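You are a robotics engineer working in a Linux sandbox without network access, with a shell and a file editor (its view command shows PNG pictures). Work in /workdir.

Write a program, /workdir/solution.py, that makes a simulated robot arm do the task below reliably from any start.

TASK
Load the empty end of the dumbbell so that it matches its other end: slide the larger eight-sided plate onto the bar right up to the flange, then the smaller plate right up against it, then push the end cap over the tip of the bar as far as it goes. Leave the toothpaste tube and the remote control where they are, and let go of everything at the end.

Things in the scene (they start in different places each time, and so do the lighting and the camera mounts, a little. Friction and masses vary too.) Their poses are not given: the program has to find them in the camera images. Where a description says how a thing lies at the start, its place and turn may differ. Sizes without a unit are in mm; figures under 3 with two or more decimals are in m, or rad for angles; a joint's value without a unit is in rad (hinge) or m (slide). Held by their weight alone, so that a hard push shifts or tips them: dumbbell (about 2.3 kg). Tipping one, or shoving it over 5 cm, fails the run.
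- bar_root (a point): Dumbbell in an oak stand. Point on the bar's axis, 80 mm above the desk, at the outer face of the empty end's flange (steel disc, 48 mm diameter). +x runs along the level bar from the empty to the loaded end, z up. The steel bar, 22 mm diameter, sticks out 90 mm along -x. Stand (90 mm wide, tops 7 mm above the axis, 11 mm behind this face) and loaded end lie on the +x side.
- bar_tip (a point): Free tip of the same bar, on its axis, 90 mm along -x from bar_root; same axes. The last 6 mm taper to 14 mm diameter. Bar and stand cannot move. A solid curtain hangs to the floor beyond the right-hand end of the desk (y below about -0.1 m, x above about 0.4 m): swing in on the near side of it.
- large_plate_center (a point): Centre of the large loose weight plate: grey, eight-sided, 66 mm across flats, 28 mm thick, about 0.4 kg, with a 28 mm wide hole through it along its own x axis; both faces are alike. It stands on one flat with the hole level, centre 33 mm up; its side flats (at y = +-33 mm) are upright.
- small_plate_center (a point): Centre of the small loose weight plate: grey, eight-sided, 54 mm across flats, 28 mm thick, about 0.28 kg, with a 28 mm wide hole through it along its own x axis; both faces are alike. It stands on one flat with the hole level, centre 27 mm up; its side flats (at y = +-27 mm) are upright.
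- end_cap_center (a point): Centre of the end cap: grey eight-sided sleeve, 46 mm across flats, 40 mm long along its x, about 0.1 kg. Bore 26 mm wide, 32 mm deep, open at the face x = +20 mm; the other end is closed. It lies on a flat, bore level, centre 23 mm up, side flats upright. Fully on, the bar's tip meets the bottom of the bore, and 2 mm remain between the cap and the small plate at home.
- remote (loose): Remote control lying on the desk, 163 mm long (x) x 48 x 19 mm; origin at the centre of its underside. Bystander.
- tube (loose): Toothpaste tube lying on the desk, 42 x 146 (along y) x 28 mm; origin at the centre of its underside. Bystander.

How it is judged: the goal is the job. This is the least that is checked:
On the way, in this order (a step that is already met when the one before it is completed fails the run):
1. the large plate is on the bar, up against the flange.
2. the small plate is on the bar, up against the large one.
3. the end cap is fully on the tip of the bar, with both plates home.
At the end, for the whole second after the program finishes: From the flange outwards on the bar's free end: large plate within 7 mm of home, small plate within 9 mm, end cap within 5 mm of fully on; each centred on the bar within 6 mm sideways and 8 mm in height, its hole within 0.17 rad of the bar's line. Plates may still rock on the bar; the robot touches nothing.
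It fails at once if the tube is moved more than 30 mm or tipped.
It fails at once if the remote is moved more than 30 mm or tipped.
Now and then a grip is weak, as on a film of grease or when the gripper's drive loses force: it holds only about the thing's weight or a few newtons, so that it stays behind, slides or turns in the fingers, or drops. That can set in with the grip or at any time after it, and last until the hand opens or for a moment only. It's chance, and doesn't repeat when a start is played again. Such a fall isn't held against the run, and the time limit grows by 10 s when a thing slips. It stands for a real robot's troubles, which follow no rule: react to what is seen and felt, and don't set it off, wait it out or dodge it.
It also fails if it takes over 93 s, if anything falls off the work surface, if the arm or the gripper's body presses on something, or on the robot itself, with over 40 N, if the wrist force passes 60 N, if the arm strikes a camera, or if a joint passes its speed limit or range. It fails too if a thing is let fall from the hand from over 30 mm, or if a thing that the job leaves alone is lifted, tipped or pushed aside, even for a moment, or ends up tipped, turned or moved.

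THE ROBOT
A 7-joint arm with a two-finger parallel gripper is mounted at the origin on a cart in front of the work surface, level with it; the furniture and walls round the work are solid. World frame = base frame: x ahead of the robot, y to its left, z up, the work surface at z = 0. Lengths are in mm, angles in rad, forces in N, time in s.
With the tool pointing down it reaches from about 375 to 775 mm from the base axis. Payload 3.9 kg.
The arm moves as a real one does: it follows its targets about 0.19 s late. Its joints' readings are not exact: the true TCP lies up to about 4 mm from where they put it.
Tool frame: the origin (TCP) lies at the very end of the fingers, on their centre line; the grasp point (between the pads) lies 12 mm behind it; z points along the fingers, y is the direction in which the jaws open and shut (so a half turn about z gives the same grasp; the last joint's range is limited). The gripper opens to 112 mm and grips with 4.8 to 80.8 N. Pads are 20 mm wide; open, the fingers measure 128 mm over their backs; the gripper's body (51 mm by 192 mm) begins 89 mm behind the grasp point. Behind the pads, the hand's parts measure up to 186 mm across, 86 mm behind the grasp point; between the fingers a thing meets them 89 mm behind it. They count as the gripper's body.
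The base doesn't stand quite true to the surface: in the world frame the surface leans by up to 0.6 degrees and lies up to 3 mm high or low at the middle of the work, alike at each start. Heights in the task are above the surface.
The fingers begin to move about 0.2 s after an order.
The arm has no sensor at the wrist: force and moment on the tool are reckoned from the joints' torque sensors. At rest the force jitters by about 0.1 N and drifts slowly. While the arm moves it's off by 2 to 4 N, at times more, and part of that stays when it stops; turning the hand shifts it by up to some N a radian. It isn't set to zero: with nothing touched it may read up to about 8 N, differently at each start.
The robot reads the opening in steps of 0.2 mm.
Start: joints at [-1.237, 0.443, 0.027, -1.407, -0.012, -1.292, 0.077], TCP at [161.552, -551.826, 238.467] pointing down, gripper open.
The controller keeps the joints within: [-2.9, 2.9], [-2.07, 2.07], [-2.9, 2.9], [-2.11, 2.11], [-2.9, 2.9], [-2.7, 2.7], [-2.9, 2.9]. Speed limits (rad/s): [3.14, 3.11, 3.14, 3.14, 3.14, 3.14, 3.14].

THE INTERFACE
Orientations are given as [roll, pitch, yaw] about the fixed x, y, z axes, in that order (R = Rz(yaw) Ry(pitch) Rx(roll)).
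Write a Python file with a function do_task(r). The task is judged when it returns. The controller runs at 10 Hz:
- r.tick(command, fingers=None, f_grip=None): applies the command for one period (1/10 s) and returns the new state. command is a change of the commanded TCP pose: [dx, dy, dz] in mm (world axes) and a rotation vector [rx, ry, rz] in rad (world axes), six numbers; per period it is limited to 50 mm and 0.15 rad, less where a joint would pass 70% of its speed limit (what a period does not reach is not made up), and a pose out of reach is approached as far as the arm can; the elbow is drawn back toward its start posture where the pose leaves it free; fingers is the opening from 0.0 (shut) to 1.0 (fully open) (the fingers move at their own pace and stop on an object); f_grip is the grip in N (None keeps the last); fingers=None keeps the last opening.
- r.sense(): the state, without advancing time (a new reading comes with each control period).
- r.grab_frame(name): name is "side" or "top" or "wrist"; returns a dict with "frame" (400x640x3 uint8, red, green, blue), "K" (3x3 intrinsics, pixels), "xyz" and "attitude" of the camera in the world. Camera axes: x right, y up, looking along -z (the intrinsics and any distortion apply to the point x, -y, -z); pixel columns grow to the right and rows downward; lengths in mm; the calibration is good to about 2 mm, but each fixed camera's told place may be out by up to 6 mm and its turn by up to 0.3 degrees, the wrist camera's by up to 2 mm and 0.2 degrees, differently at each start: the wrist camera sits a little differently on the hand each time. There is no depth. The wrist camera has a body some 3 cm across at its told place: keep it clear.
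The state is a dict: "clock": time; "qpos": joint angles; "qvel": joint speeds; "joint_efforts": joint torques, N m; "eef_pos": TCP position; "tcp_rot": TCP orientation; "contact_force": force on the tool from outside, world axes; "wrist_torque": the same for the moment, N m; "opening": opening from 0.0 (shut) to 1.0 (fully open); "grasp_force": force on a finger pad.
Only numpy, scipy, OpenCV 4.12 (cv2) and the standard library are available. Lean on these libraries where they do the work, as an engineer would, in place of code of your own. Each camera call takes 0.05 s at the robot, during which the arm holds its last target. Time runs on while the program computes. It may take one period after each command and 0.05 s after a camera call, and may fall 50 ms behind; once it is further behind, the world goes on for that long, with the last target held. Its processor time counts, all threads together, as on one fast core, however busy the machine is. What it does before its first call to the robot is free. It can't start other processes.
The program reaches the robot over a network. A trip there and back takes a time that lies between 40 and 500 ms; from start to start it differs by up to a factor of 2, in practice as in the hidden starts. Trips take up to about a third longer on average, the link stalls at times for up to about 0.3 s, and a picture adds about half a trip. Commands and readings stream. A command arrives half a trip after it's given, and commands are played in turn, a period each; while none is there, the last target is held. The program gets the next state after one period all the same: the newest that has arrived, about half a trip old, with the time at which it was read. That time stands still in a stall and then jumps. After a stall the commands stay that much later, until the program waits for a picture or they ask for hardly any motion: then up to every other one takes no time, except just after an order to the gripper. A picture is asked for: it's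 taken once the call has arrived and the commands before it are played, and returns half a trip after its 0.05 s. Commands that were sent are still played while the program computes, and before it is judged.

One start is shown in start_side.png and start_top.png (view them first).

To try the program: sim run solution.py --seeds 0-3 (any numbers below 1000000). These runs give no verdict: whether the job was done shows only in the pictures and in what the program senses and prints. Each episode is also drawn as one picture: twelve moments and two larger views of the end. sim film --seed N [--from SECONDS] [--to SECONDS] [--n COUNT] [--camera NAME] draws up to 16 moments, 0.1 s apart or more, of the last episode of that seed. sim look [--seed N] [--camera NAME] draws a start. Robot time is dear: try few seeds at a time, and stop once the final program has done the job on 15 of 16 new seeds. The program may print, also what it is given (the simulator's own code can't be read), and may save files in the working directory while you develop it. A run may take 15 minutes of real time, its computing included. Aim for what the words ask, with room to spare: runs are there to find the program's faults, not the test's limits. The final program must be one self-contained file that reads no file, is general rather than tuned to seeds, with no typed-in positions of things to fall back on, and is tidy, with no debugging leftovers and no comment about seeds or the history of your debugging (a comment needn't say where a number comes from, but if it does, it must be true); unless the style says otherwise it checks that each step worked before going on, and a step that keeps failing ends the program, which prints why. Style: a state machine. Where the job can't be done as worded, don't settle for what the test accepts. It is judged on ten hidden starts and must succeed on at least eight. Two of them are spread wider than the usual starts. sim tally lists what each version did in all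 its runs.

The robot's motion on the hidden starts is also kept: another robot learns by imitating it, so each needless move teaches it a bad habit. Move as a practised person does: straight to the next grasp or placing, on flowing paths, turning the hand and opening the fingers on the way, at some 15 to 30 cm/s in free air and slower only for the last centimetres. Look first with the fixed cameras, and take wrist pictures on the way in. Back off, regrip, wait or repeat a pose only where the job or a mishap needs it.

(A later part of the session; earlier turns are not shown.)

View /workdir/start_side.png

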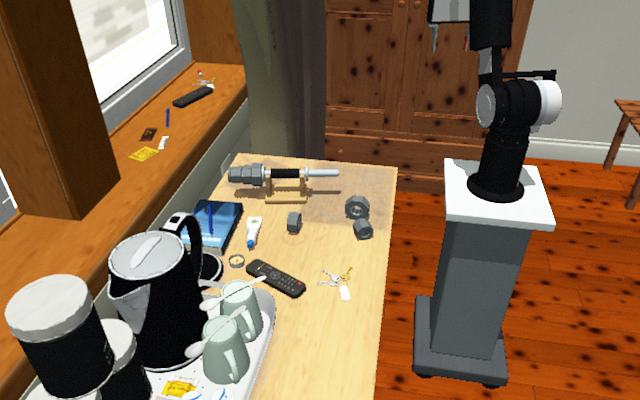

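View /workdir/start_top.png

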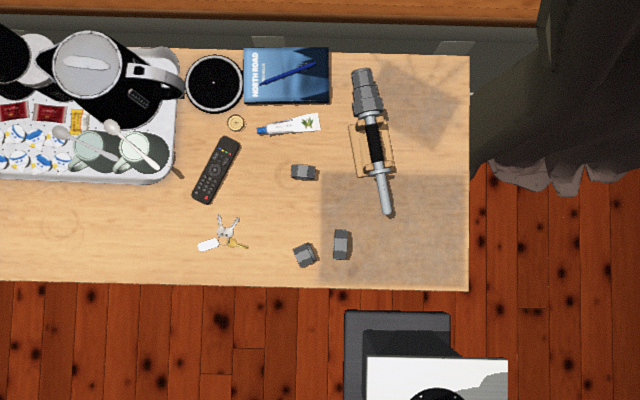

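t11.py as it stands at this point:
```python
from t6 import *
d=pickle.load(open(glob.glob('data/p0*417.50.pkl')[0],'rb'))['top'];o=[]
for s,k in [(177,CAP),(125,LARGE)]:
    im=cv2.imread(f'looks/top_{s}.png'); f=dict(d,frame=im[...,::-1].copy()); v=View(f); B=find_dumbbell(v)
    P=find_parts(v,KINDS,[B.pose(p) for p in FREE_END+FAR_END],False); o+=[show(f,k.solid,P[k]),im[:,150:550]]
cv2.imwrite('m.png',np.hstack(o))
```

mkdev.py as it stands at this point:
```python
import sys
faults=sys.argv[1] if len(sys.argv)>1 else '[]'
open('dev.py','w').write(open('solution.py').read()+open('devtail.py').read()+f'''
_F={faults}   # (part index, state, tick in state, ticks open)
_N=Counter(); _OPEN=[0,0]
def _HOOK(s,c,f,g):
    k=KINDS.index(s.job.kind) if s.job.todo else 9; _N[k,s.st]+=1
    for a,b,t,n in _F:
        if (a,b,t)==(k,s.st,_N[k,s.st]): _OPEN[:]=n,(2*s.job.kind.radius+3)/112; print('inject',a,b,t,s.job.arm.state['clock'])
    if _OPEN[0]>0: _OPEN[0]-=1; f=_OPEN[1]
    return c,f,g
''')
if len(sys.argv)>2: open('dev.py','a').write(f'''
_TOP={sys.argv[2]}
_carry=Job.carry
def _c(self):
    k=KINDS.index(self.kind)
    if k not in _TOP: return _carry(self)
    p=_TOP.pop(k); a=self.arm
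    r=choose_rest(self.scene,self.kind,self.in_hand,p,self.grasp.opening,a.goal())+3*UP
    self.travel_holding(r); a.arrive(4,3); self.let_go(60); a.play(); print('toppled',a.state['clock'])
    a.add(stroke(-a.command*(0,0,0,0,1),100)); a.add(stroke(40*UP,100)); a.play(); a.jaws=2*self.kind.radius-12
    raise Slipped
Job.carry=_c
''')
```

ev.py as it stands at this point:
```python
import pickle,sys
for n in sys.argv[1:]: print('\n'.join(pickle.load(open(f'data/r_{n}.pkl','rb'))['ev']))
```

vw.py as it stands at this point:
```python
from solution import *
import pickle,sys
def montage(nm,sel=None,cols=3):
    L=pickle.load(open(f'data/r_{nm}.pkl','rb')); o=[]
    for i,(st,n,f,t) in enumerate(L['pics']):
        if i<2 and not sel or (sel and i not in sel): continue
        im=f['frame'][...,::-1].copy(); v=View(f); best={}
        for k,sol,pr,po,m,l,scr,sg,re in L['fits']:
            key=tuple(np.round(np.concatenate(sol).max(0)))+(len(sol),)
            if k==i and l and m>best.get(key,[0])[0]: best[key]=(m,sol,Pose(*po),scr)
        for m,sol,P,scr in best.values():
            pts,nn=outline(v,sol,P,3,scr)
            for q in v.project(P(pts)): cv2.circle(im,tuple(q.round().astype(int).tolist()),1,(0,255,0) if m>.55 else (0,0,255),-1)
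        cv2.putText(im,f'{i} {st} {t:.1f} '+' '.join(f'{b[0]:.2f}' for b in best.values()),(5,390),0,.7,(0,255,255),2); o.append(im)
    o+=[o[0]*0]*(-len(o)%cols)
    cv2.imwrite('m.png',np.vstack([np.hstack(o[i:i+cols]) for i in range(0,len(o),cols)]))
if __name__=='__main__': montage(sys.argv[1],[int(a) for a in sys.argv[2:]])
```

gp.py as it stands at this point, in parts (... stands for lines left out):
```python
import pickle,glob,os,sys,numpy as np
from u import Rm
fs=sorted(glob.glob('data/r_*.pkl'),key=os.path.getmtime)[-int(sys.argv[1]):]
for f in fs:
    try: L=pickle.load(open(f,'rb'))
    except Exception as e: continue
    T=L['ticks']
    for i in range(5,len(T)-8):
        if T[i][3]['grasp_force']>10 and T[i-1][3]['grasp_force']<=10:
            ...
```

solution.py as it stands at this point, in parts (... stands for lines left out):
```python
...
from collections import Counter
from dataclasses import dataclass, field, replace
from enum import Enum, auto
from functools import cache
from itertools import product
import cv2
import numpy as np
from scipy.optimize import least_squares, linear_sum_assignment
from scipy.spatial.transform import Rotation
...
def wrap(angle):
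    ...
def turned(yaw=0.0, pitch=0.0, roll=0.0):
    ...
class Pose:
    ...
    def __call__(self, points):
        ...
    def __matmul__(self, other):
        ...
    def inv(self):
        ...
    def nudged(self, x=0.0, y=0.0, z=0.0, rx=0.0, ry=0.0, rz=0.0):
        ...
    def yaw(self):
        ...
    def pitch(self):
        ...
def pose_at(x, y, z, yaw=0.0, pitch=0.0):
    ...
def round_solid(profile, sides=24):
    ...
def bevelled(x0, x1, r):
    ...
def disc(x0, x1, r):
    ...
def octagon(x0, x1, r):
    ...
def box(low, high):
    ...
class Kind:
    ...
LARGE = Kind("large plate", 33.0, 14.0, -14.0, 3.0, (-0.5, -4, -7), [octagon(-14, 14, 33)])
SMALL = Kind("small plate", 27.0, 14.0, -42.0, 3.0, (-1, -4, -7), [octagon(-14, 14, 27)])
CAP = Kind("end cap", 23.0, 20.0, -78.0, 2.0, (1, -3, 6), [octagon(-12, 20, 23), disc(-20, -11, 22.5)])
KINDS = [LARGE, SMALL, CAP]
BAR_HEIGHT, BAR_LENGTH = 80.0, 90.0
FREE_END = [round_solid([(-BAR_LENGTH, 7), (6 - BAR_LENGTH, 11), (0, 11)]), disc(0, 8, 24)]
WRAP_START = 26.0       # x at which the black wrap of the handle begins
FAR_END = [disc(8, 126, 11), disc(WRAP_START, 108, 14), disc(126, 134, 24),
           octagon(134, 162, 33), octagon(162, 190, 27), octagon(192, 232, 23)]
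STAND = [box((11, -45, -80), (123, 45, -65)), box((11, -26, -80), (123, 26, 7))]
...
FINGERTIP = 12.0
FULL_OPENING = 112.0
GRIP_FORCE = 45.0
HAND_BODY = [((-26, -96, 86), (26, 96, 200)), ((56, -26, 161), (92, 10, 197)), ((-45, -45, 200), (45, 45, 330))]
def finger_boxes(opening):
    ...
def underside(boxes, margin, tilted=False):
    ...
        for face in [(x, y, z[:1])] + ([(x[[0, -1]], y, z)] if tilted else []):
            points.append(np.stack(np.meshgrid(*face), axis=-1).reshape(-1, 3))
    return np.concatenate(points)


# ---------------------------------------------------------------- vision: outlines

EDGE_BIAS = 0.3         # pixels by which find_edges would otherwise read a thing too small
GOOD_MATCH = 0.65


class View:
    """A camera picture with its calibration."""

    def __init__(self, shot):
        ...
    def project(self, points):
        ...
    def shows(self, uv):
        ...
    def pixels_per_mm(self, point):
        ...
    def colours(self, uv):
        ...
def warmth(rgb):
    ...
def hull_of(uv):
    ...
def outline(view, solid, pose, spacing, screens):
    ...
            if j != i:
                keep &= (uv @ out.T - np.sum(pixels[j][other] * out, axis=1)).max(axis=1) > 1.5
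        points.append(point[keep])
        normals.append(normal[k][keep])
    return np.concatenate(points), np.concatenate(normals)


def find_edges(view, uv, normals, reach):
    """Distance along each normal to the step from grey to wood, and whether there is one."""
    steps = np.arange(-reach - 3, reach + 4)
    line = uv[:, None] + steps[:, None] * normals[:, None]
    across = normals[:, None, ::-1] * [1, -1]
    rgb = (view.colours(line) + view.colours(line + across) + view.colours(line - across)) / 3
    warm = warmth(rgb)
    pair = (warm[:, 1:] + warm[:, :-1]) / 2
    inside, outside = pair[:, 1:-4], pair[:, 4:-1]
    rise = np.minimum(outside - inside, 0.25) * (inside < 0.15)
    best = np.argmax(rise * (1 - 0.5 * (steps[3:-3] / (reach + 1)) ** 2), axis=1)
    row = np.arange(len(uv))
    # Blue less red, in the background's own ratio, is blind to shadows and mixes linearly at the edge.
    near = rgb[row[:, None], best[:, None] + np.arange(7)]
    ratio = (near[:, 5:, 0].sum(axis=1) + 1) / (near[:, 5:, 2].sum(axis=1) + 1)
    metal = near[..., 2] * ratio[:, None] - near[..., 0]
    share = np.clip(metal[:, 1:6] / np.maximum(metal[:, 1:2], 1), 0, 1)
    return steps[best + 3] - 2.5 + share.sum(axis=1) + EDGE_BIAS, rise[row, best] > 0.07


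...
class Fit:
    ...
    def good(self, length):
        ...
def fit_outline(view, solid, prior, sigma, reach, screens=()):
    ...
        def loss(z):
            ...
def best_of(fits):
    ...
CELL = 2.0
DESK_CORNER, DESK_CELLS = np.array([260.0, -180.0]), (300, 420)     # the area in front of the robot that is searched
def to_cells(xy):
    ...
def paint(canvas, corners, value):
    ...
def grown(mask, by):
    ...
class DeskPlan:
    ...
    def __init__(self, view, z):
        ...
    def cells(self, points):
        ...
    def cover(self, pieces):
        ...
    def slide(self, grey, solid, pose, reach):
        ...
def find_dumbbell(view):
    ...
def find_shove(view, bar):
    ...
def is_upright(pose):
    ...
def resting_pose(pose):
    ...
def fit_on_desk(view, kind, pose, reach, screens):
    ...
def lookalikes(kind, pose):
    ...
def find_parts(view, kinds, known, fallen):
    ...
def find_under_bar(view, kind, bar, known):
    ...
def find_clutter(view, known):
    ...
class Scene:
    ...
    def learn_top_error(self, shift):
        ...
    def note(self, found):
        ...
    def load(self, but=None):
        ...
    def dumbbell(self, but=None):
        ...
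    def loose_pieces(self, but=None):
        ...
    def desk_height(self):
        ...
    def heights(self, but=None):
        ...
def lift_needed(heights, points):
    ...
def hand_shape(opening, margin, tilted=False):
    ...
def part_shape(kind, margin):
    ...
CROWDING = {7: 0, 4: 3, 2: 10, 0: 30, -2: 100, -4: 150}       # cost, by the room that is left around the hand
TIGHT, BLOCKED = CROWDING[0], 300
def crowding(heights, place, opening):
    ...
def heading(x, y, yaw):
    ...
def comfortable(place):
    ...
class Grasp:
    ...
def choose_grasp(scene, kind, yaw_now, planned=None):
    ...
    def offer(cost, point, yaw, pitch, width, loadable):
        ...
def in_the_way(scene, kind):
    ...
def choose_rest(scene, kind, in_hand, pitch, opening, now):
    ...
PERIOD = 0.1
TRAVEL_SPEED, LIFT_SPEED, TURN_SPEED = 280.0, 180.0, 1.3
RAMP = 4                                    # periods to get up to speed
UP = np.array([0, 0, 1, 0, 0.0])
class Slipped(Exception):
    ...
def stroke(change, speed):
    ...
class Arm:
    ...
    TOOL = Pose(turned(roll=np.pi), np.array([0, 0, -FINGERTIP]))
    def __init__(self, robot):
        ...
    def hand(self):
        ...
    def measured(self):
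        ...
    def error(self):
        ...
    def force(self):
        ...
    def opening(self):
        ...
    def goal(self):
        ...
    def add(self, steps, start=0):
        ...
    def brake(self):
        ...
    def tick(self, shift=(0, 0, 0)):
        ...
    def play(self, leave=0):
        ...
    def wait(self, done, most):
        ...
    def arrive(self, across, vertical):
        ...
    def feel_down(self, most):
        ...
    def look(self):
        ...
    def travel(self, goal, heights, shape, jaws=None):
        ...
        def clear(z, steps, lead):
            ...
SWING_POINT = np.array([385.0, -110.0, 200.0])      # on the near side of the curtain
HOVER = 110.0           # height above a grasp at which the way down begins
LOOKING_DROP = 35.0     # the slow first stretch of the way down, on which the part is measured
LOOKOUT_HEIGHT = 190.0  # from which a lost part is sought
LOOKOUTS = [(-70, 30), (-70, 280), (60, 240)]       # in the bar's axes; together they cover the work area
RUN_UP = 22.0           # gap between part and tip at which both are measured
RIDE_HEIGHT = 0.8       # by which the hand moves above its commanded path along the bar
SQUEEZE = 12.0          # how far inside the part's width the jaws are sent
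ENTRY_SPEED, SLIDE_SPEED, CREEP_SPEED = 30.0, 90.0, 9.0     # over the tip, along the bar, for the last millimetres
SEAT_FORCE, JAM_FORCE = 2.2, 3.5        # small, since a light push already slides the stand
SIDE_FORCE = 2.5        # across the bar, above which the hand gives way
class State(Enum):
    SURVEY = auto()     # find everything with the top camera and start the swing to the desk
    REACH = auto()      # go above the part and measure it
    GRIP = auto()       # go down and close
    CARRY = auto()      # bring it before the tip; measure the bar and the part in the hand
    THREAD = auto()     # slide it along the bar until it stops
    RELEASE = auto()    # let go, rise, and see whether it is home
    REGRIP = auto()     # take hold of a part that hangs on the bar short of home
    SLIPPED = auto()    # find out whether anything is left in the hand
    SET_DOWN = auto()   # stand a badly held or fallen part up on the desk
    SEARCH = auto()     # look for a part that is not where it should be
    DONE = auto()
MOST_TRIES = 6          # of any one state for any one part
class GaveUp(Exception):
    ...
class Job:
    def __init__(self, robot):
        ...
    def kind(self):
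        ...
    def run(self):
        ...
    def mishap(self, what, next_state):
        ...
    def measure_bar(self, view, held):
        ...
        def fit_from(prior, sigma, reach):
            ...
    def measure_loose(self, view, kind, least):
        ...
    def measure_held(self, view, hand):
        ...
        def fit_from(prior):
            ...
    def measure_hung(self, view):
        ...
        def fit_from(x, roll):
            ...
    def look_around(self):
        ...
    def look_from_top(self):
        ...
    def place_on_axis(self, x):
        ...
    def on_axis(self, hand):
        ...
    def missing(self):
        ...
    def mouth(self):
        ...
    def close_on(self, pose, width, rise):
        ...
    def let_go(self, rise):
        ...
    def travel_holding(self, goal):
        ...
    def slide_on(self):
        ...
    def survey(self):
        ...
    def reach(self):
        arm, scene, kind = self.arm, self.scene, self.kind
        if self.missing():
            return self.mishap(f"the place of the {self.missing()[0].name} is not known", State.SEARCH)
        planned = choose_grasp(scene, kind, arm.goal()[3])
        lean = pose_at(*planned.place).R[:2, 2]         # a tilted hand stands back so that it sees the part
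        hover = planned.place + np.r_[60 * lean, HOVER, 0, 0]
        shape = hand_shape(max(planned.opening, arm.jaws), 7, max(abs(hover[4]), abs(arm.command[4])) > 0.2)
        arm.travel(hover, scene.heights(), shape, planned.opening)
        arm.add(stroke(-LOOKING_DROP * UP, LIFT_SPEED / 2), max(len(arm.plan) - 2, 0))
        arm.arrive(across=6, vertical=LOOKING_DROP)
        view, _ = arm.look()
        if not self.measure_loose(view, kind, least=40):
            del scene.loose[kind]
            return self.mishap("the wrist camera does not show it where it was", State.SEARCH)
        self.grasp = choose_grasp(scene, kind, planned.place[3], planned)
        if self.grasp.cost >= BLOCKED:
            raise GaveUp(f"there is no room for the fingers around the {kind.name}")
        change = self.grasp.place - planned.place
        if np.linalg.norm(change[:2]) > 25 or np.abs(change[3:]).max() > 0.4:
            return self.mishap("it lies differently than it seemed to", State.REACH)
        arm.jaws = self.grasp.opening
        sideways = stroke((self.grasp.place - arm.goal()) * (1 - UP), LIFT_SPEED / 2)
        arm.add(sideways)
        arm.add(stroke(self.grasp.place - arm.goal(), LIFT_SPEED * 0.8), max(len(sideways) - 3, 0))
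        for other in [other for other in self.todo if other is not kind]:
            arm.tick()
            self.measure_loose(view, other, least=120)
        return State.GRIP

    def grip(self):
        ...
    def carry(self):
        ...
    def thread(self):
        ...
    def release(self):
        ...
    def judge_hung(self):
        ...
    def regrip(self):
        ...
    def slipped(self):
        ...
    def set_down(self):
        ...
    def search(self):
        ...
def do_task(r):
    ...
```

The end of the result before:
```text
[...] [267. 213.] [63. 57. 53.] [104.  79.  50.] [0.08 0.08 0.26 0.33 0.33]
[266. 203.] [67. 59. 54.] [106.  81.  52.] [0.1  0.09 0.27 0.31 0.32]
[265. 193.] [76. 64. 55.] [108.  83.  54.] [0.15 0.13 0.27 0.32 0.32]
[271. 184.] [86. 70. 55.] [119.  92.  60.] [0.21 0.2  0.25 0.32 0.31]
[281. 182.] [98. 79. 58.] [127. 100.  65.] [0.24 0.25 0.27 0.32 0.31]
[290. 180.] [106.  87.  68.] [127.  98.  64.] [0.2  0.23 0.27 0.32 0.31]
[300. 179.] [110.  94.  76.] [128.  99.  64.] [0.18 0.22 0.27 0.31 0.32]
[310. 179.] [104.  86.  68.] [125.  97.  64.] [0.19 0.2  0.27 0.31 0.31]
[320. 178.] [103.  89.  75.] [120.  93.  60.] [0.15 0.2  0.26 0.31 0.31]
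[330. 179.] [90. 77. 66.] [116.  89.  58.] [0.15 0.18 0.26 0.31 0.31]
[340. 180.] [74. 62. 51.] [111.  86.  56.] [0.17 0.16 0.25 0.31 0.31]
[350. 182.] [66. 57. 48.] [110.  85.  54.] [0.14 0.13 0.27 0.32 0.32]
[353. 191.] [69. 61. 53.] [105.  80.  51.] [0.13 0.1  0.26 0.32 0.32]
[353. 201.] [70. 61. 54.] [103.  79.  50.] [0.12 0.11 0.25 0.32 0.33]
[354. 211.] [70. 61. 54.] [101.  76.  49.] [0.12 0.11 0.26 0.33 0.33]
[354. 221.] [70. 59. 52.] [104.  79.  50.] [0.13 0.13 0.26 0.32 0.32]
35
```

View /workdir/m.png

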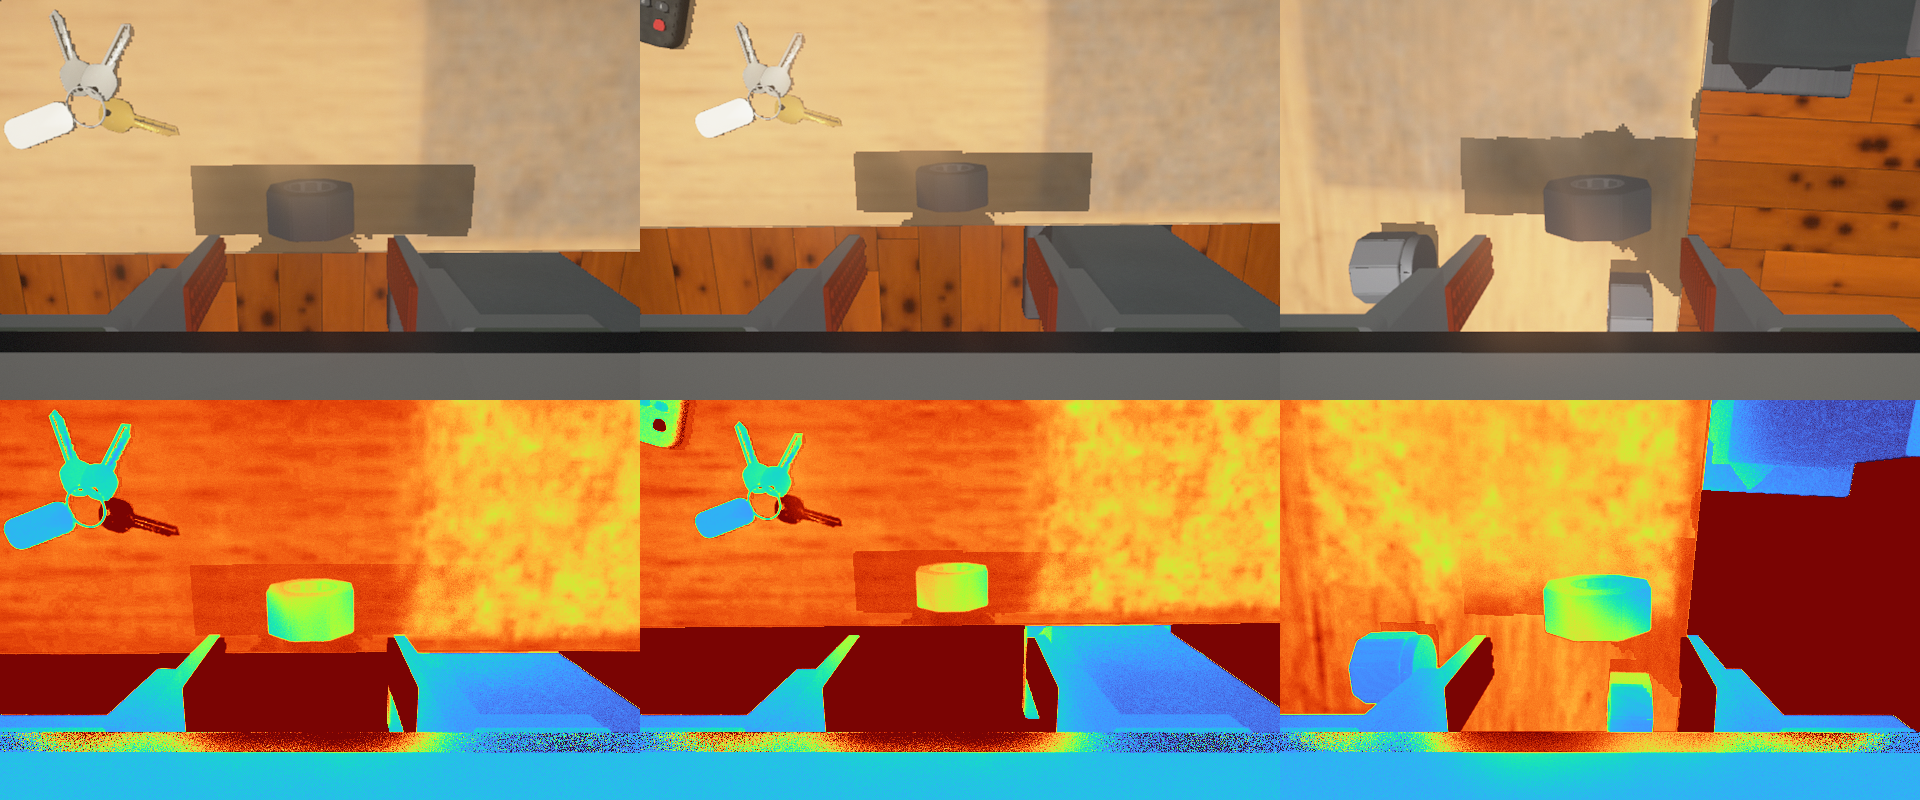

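```bash
cd /workdir && cat > e2.py <<'E'
import pickle,glob,os,sys,numpy as np,cv2,inspect
import solution as S
src=inspect.getsource(S.find_edges)
def variant(*reps):
    s=src
    for a,b in reps:
        assert a in s,a
        s=s.replace(a,b)
    d={}; exec(s,S.__dict__,d); return d['find_edges']
V={'old':variant(),
 'a':variant(("(inside < 0.15)","(inside < 0.26)"),("> 0.07","> 0.05")),
 'b':variant(("(inside < 0.15)","(inside < 0.26)")),
 'c':variant(("(inside < 0.15)","((inside < 0.15) | (inside < 0.27) & (outside < 0.42))"),("> 0.07","> 0.05")),
 'd':variant(("(inside < 0.15)","((inside < 0.15) | (inside < 0.27) & (outside < 0.42))"),("> 0.07","> 0.04")),
}
def bloom(shot,k):
    f=(shot['frame']/255.)**2.2
    hi=f*np.clip((f.mean(2,keepdims=True)-0.25)/0.15,0,1)
    g=f+k*cv2.GaussianBlur(hi.astype(np.float32),(0,0),30)
    return dict(shot,frame=np.uint8(np.clip(g,0,1)**(1/2.2)*255))
fs=sorted(glob.glob('data/r_*.pkl'),key=os.path.getmtime)[-24:]
rows=[]
for fn in fs:
    try: L=pickle.load(open(fn,'rb'))
    except Exception: continue
    views={}
    for f in L['fits'][::1]:
        if len(f)<9 or f[5]<50 or L['pics'][f[0]][1]!='wrist': continue
        if f[4]<0.6 and np.random.RandomState(len(rows)).rand()>0.25 and len([g for g in L['fits'] if g[0]==f[0]])>12: continue
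        if f[0] not in views: views[f[0]]=(S.View(L['pics'][f[0]][2]),S.View(bloom(L['pics'][f[0]][2],0.35)))
        r={}
        for n,fe in V.items():
            S.find_edges=fe
            for j,v in enumerate(views[f[0]][:2 if f[4]>0.8 else 1]):
                F=S.fit_outline(v,f[1],S.Pose(*f[2]),f[7],f[8],f[6]); r[n,j]=(F.match,F.pose.p)
        rows.append((fn,f[0],f[4],r))
pickle.dump(rows,open('e2.pkl','wb'))
np.set_printoptions(suppress=True,precision=2,linewidth=200)
pos=[r for r in rows if r[2]>0.8 and r[3]['old',0][0]>0.8]; neg=[r for r in rows if r[3]['old',0][0]<0.5]
print(len(pos),len(neg))
for n in V:
    q=[0,1,5,25,50]
    print(n,'pos',np.percentile([r[3][n,0][0] for r in pos],q),'dp',np.percentile([np.linalg.norm(r[3][n,0][1]-r[3]['old',0][1]) for r in pos],[50,95,100]),
      'bloom',np.percentile([r[3][n,1][0] for r in pos],q),'dp',np.percentile([np.linalg.norm(r[3][n,1][1]-r[3]['old',0][1]) for r in pos],[50,95,99]),
      'neg',np.percentile([r[3][n,0][0] for r in neg],[50,90,99,100]),'2000',np.array([r[3][n,0][0] for r in rows if '395.87' in r[0] and r[1] in(5,8)]))
E
OMP_NUM_THREADS=1 python3 e2.py
```

```text
394 88
old pos [0.8  0.81 0.87 0.91 0.95] dp [0. 0. 0.] bloom [0.3  0.48 0.69 0.89 0.93] dp [0.07 0.95 2.74] neg [0.32 0.48 0.5  0.5 ] 2000 [0.62 0.64]
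a pos [0.8  0.82 0.87 0.92 0.95] dp [0.   0.03 0.43] bloom [0.52 0.77 0.83 0.91 0.94] dp [0.06 0.79 1.08] neg [0.32 0.48 0.5  0.5 ] 2000 [0.97 0.98]
b pos [0.78 0.81 0.87 0.91 0.95] dp [0.   0.03 0.22] bloom [0.45 0.62 0.82 0.9  0.94] dp [0.06 0.8  1.23] neg [0.32 0.48 0.5  0.5 ] 2000 [0.92 0.95]
c pos [0.8  0.82 0.87 0.92 0.95] dp [0.   0.02 0.43] bloom [0.52 0.77 0.84 0.91 0.94] dp [0.06 0.79 1.08] neg [0.32 0.48 0.5  0.5 ] 2000 [0.97 0.98]
d pos [0.8  0.82 0.87 0.92 0.95] dp [0.   0.02 0.51] bloom [0.73 0.78 0.84 0.91 0.94] dp [0.06 0.8  1.23] neg [0.31 0.48 0.5  0.5 ] 2000 [0.97 0.98]
```

```bash
cd /workdir && cat > t11.py <<'E'
import sys,pickle,numpy as np,cv2,glob
print(open('t7.py').read()[:1200])
E
python3 t11.py; cp solution.py sol_before.py; python3 - <<'E'
s=open('solution.py').read()
s=s.replace("    rise = np.minimum(outside - inside, 0.25) * (inside < 0.15)\n","""    grey = (inside < 0.15) | (inside < 0.27) & (outside < 0.42)         # glare from the desk tints a dark part
    rise = np.minimum(outside - inside, 0.25) * grey
""")
s=s.replace("rise[row, best] > 0.07","rise[row, best] > 0.04")
open('solution.py','w').write(s)
E
```

```text
from solution import *
import pickle,time,glob,sys
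d=pickle.load(open(glob.glob('data/p0*417.50.pkl')[0],'rb'))['top']
for s in range(int(sys.argv[1]),int(sys.argv[2])):
    im=cv2.imread(f'looks/top_{s}.png'); v=View(dict(d,frame=im[...,::-1].copy()))
    t0=time.time(); B=find_dumbbell(v); sc=Scene(B.pose); sc.loose=find_parts(v,KINDS,sc.dumbbell(),False)
    sc.clutter,sc.bare=find_clutter(v,sc.dumbbell()+sc.loose_pieces()); t1=time.time()
    if len(sc.loose)<3 or not B.good(150): print(s,'MISSING',B.match); continue
    way=[k.name for k in (SMALL,CAP) if in_the_way(sc,k)]; t2=time.time(); out=[]
    for k in (SMALL,CAP):
        if k.name in way:
            g=choose_grasp(sc,k,0); r=choose_rest(sc,k,pose_at(0,0,0),0,g.opening,g.place); out.append(f'clear {k.name} cost {g.cost:.0f} {g.loadable} {g.place.round(1)} -> {r.round(1)}'); sc.loose[k]=pose_at(*r)
    for k in KINDS:
        t3=time.time(); g=choose_grasp(sc,k,0); rel=pose_at(*g.place).inv()(sc.loose[k].p)
        if g.cost>5.5: out.append(f'{k.name} cost {g.cost:.0f} gap {(g.opening-g.width)/2} rel {rel.round()} {g.loadable} {time.time()-t3:.2f}s')
        del sc.loose[k]; sc.hung[k]=pose_at(k.home,0,-k.play)
    if
```

```bash
cd /workdir && cat > t11.py <<'E'
import pickle,glob,sys,cv2,numpy as np
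import solution as A, sol_before as B
d=pickle.load(open(glob.glob('data/p0*417.50.pkl')[0],'rb'))['top']
def run(M,im):
    v=M.View(dict(d,frame=im[...,::-1].copy())); b=M.find_dumbbell(v); sc=M.Scene(b.pose); l=M.find_parts(v,M.KINDS,sc.dumbbell(),False)
    return b,{k.name:p for k,p in l.items()}
for s in range(200):
    im=cv2.imread(f'looks/top_{s}.png'); (a,la),(b,lb)=run(A,im),run(B,im)
    if len(la)<3 or not a.good(150): print(s,'MISSING',a.match); continue
    dp=max([np.linalg.norm(la[k].p-lb[k].p) for k in la]+[np.linalg.norm(a.pose.p-b.pose.p)]); dy=abs(A.wrap(la['end cap'].yaw-lb['end cap'].yaw))
    if dp>1 or dy>0.1: print(s,round(dp,1),round(dy,2))
print('ok')
E
OMP_NUM_THREADS=1 python3 t11.py; python3 mkdev.py "[]"; sim run dev.py --seeds 2006-2006 | grep -v drawn | tee o.txt; n=$(grep -o 'log .*' o.txt | cut -d' ' -f2); python3 ev.py $n; python3 vw.py $n
```

View /workdir/m.png

```text
5 1.1 3.13
99 1.4 0.0
135 1.4 0.0
177 0.4 3.12
ok
seed 2006: ran (34.18 s, 0.34 s of it while the program computed)
  peaks (forces smoothed over 0.04 s; joint_speed as a share of its limit): {'wrist_N': 7.21, 'joint_speed': 0.3}
  printed:
    DONE 32.8
    log 423.63
1 run
0.0 survey large plate
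2.4 reach large plate
     measure_loose large plate True [(0.93, 203)] [385.5 358.2  33. ] yaw 1.346 pitch -0.000 roll 0.000
     measure_loose small plate False [(0.97, 70)] [470.9 285.2  27. ] yaw 1.706 pitch -0.000 roll 0.000
     measure_loose end cap False [(0.99, 116), (0.66, 114), (0.77, 122), (0.69, 118)] [517.3 444.9  23. ] yaw 1.131 pitch -0.000 roll 0.000
     grasp [385.43 357.7   32.     1.35   0.  ] open 84.0 True
5.3 grip large plate
     in_hand [ 0.8 -0.  -1.6] opening 65.8
6.9 carry large plate
     measure_held  True [(0.91, 154)] [2.4 0.9 0.3] yaw 0.003 pitch -0.013 roll -0.002
     measure_bar  True [(0.99, 168)] [504.1 114.2  78. ] yaw 0.157 pitch -0.000 roll 0.000
8.7 thread large plate
11.9 release large plate
     measure_hung  True [(0.92, 135)] [-14.   -1.4  -1.9] yaw 0.002 pitch -0.014 roll -0.065 bar [504.6 114.3  78. ]
12.9 reach small plate
     measure_loose small plate True [(0.87, 174)] [471.5 285.   25. ] yaw 1.716 pitch -0.000 roll 0.000
     grasp [471.65 284.05  24.04   1.72   0.  ] open 72.0 True
15.2 grip small plate
     in_hand [ 2. -0.  0.] opening 53.8
16.7 carry small plate
     measure_held  True [(0.91, 141)] [3.3 0.9 3. ] yaw -0.005 pitch -0.011 roll 0.002
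     measure_bar  True [(0.99, 147)] [504.8 114.1  78. ] yaw 0.161 pitch -0.000 roll 0.000
18.9 thread small plate
21.7 release small plate
     measure_hung  True [(0.98, 85)] [-42.7  -0.7  -2.3] yaw -0.000 pitch -0.005 roll -0.005 bar [505.1 114.2  78. ]
22.7 reach end cap
     measure_loose end cap True [(0.85, 169), (0.52, 172), (0.69, 169), (0.47, 174)] [516.3 444.8  21. ] yaw 1.165 pitch -0.000 roll 0.000
     grasp [516.68 445.76  20.03   1.17   0.  ] open 64.0 True
24.9 grip end cap
     in_hand [-0.3 -0.  -0.2] opening 45.7
26.7 carry end cap
     measure_held  True [(0.94, 129)] [1.5 0.9 3.7] yaw -0.007 pitch -0.000 roll 0.004
     measure_bar  True [(0.99, 92)] [504.8 114.1  77.9] yaw 0.160 pitch -0.000 roll 0.000
29.1 thread end cap
31.6 release end cap
     measure_hung  True [(0.98, 122)] [-79.1  -0.1  -1.5] yaw -0.001 pitch -0.011 roll 0.023 bar [505.1 114.1  77.9]
```

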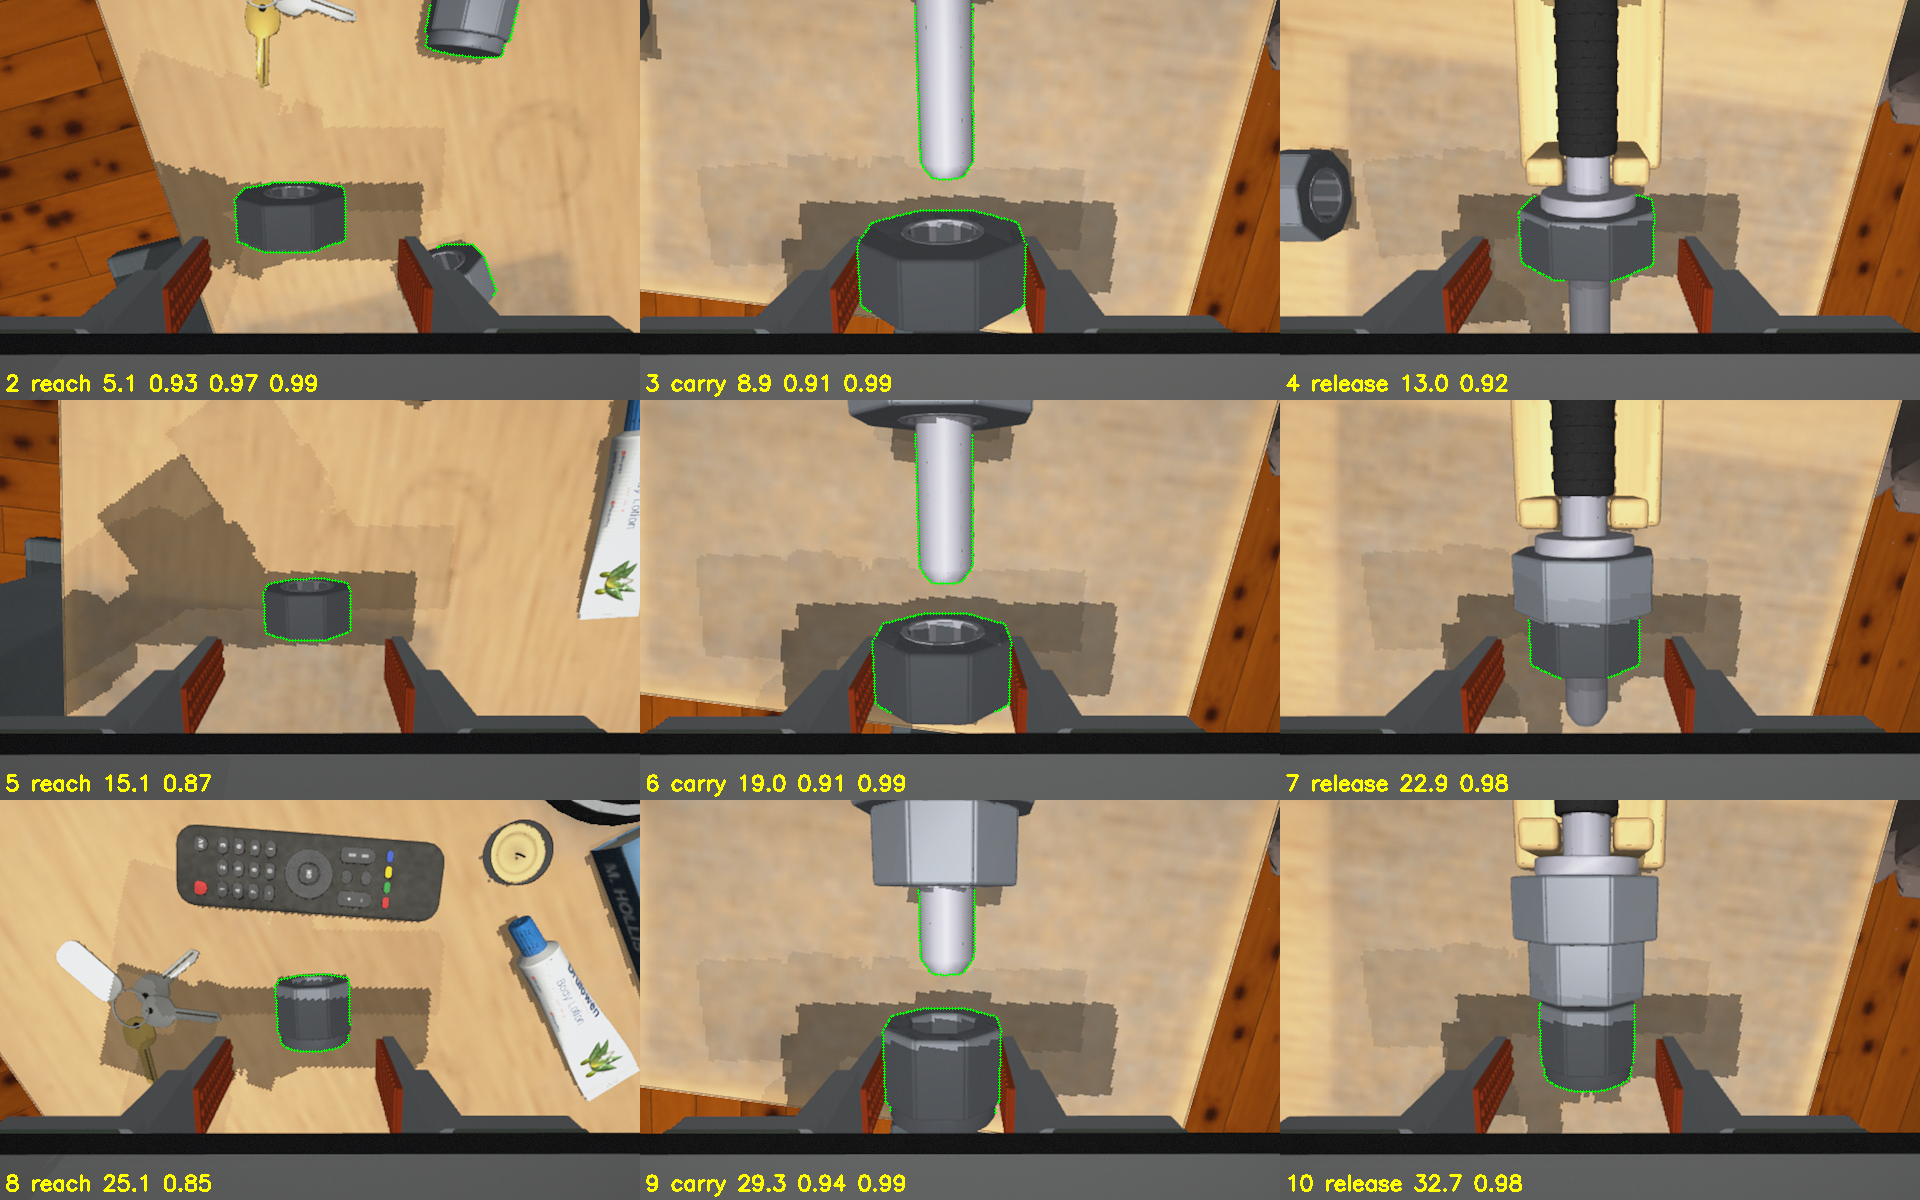

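```bash
cd /workdir && sed -i 's/self.measure_loose(view, other, least=120)/self.measure_loose(view, other, least=100)/' solution.py && awk 'length>120' solution.py; md5sum solution.py; sim run solution.py --seeds 2000-2000 | grep -v drawn; sim run solution.py --seeds 3000-3007 | grep -v drawn
```

```text
cf1440355308a40d676d47a08a071ae3  solution.py
seed 2000: ran (31.2 s, 0.22 s of it while the program computed)
  peaks (forces smoothed over 0.04 s; joint_speed as a share of its limit): {'wrist_N': 6.43, 'joint_speed': 0.46}
  printed:
    Both plates and the end cap are home.
1 run
seed 3000: ran (33.98 s, 0.28 s of it while the program computed)
  peaks (forces smoothed over 0.04 s; joint_speed as a share of its limit): {'wrist_N': 7.32, 'joint_speed': 0.57}
  printed:
    Both plates and the end cap are home.
seed 3001: ran (31.01 s, 0.26 s of it while the program computed)
  peaks (forces smoothed over 0.04 s; joint_speed as a share of its limit): {'wrist_N': 6.17, 'joint_speed': 0.44}
  printed:
    Both plates and the end cap are home.
seed 3002: ran (35.8 s, 0.25 s of it while the program computed)
  peaks (forces smoothed over 0.04 s; joint_speed as a share of its limit): {'wrist_N': 6.7, 'joint_speed': 0.31}
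  printed:
    Both plates and the end cap are home.
seed 3003: ran (35.63 s, 0.3 s of it while the program computed)
  peaks (forces smoothed over 0.04 s; joint_speed as a share of its limit): {'wrist_N': 8.42, 'joint_speed': 0.49}
  printed:
    Both plates and the end cap are home.
seed 3004: ran (31.95 s, 0.28 s of it while the program computed)
  peaks (forces smoothed over 0.04 s; joint_speed as a share of its limit): {'wrist_N': 7.07, 'joint_speed': 0.3}
  printed:
    Both plates and the end cap are home.
seed 3005: ran (34.41 s, 0.26 s of it while the program computed)
  peaks (forces smoothed over 0.04 s; joint_speed as a share of its limit): {'wrist_N': 7.43, 'joint_speed': 0.5}
  printed:
    Both plates and the end cap are home.
seed 3006: ran (35.49 s, 0.24 s of it while the program computed)
  peaks (forces smoothed over 0.04 s; joint_speed as a share of its limit): {'wrist_N': 7.79, 'joint_speed': 0.54}
  printed:
    Both plates and the end cap are home.
seed 3007: ran (30.73 s, 0.28 s of it while the program computed)
  peaks (forces smoothed over 0.04 s; joint_speed as a share of its limit): {'wrist_N': 6.93, 'joint_speed': 0.46}
  printed:
    Both plates and the end cap are home.
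8 run
```

```bash
cd /workdir && sim run solution.py --seeds 3008-3015 | grep -v drawn
```

```text
seed 3008: ran (33.85 s, 0.24 s of it while the program computed)
  peaks (forces smoothed over 0.04 s; joint_speed as a share of its limit): {'wrist_N': 6.72, 'joint_speed': 0.29}
  printed:
    Both plates and the end cap are home.
seed 3009: ran (36.13 s, 0.25 s of it while the program computed)
  peaks (forces smoothed over 0.04 s; joint_speed as a share of its limit): {'wrist_N': 6.08, 'joint_speed': 0.26}
  printed:
    Both plates and the end cap are home.
seed 3010: ran (34.39 s, 0.27 s of it while the program computed)
  peaks (forces smoothed over 0.04 s; joint_speed as a share of its limit): {'wrist_N': 7.58, 'joint_speed': 0.53}
  printed:
    Both plates and the end cap are home.
seed 3011: ran (34.72 s, 0.28 s of it while the program computed)
  peaks (forces smoothed over 0.04 s; joint_speed as a share of its limit): {'wrist_N': 8.62, 'joint_speed': 0.49}
  printed:
    Both plates and the end cap are home.
seed 3012: ran (32.88 s, 0.23 s of it while the program computed)
  peaks (forces smoothed over 0.04 s; joint_speed as a share of its limit): {'wrist_N': 6.54, 'joint_speed': 0.5}
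  printed:
    Both plates and the end cap are home.
seed 3013: ran (32.37 s, 0.28 s of it while the program computed)
  peaks (forces smoothed over 0.04 s; joint_speed as a share of its limit): {'wrist_N': 7.44, 'joint_speed': 0.53}
  printed:
    Both plates and the end cap are home.
seed 3014: ran (30.54 s, 0.27 s of it while the program computed)
  peaks (forces smoothed over 0.04 s; joint_speed as a share of its limit): {'wrist_N': 8.6, 'joint_speed': 0.28}
  printed:
    Both plates and the end cap are home.
seed 3015: ran (35.18 s, 0.24 s of it while the program computed)
  peaks (forces smoothed over 0.04 s; joint_speed as a share of its limit): {'wrist_N': 15.7, 'joint_speed': 0.38}
  printed:
    Both plates and the end cap are home.
8 run
```

```bash
cd /workdir && for s in $(seq 3000 3015); do sim look --seed $s --camera top; done | tail -2; python3 - <<'E'
import cv2,glob,os,numpy as np
W=[]
for s in range(3000,3016):
    f=max(glob.glob(f'pics/film_*_{s}.png'),key=os.path.getmtime); im=cv2.imread(f)
    w=im[675:1030,130:470].copy(); cv2.putText(w,str(s),(5,345),0,0.8,(0,255,255),2); W.append(w)
cv2.imwrite('m.png',np.vstack([np.hstack(W[i:i+4]) for i in range(0,16,4)]))
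E
ls -t pics | head -3
```

View /workdir/m.png

```text
picture: /workdir/pics/look_225.png
picture: /workdir/pics/look_226.png
look_226.png
look_225.png
look_224.png
```

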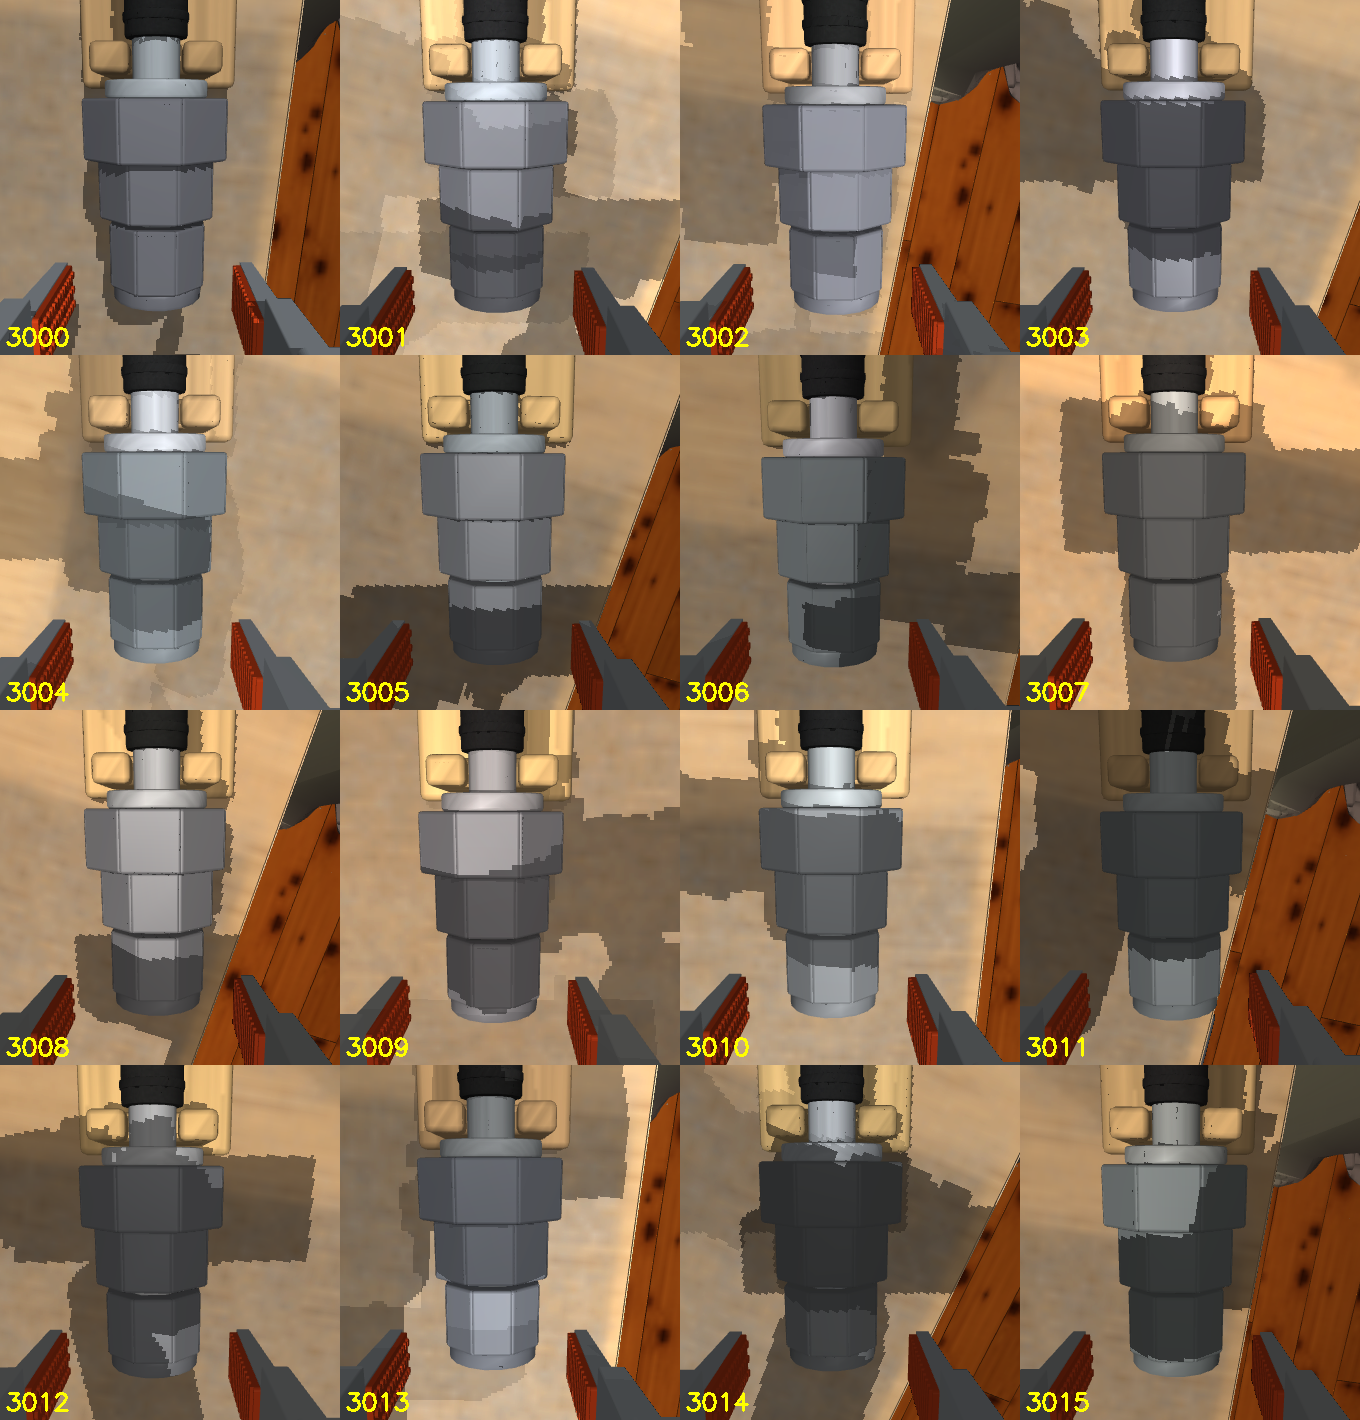

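```bash
cd /workdir && python3 - <<'E'
import cv2,glob,os,numpy as np
W=[]
print(cv2.imread('pics/look_211.png').shape)
for i,s in enumerate(range(3000,3016)):
    e=cv2.imread(max(glob.glob(f'pics/film_*_{s}.png'),key=os.path.getmtime))[675:,600:]
    a=cv2.imread(f'pics/look_{211+i}.png')
    k=450/a.shape[0]; a=cv2.resize(a,None,fx=k,fy=k); x=(a.shape[1]-600)//2
    a=a[:,x:x+600]
    g=lambda m:cv2.cvtColor(m,cv2.COLOR_BGR2GRAY).astype(np.float32)
    A,E=g(a),g(e)
    warp=np.eye(2,3,dtype=np.float32); mask=np.zeros(A.shape,np.uint8); mask[:,:200]=1; mask[:70]=1
    try: _,warp=cv2.findTransformECC(E,A,warp,cv2.MOTION_AFFINE,(3,100,1e-6),mask,5)
    except Exception as ex: print(s,'ecc')
    A=cv2.warpAffine(A,warp,(600,450),flags=cv2.INTER_LINEAR|cv2.WARP_INVERSE_MAP)
    A=(A-A[:,:200].mean())/A[:,:200].std()*E[:,:200].std()+E[:,:200].mean()
    w=np.uint8(np.clip(np.dstack([E,E,A]),0,255))[50:340,110:500].copy(); cv2.putText(w,str(s),(5,280),0,0.7,(0,255,255),2); W.append(w)
cv2.imwrite('m.png',np.vstack([np.hstack(W[i:i+4]) for i in range(0,16,4)]))
E
sim tally | tail -25; md5sum solution.py; grep -nE "seed|debug|open\(|TODO" solution.py
```

View /workdir/m.png

```text
(400, 640, 3)
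versions 1-13: 33 runs
version 14, dev.py: 1 runs, on seeds 30; peak wrist force 14 N, highest fall 26 mm, largest shift of a thing to be left alone 0 mm
version 15, solution.py: 4 runs, on seeds 1000-1003; peak wrist force 37 N, highest fall 1 mm, largest shift of a thing to be left alone 0 mm
version 16, dev.py: 1 runs, on seeds 1001; peak wrist force 14 N, highest fall 1 mm, largest shift of a thing to be left alone 0 mm
version 17, dev.py: 3 runs, on seeds 1000-1001,1005; peak wrist force 14 N, highest fall 1 mm, largest shift of a thing to be left alone 0 mm
version 18, solution.py: 6 runs, on seeds 1004-1009; peak wrist force 17 N, highest fall 1 mm, largest shift of a thing to be left alone 0 mm
version 19, dev.py: 3 runs, on seeds 1005,1010-1011; peak wrist force 8 N, highest fall 0 mm, largest shift of a thing to be left alone 0 mm
version 20, dev.py: 3 runs, on seeds 1005,1010-1011; peak wrist force 8 N, highest fall 0 mm, largest shift of a thing to be left alone 0 mm
version 21, dev.py: 1 runs, on seeds 1011; peak wrist force 16 N, highest fall 0 mm, largest shift of a thing to be left alone 0 mm
version 22, solution.py: 8 runs, on seeds 2000-2007; peak wrist force 9 N, highest fall 1 mm, largest shift of a thing to be left alone 0 mm
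version 23, dev.py: 1 runs, on seeds 2000; peak wrist force 6 N, highest fall 0 mm, largest shift of a thing to be left alone 0 mm
version 24, dev.py: 1 runs, on seeds 2006; peak wrist force 7 N, highest fall 0 mm, largest shift of a thing to be left alone 0 mm
version 25, solution.py as it stands: 17 runs, on seeds 2000,3000-3015; peak wrist force 16 N, highest fall 1 mm, largest shift of a thing to be left alone 0 mm
cf1440355308a40d676d47a08a071ae3  solution.py
```

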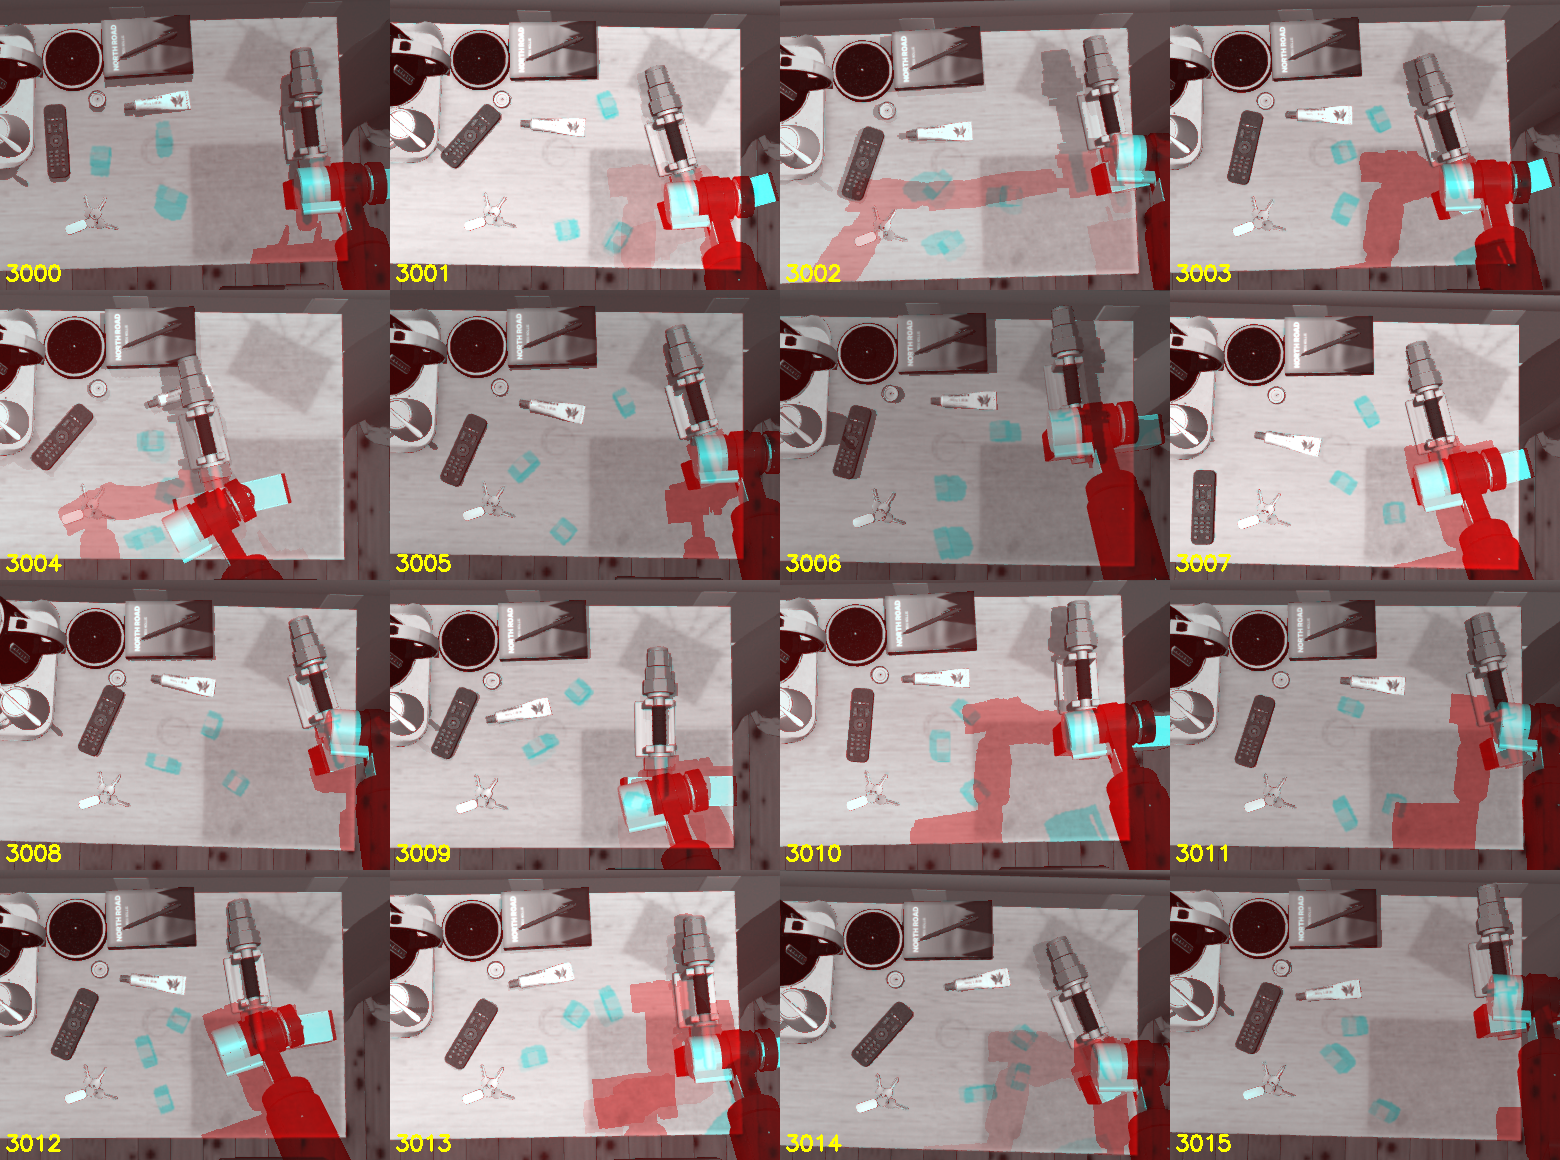

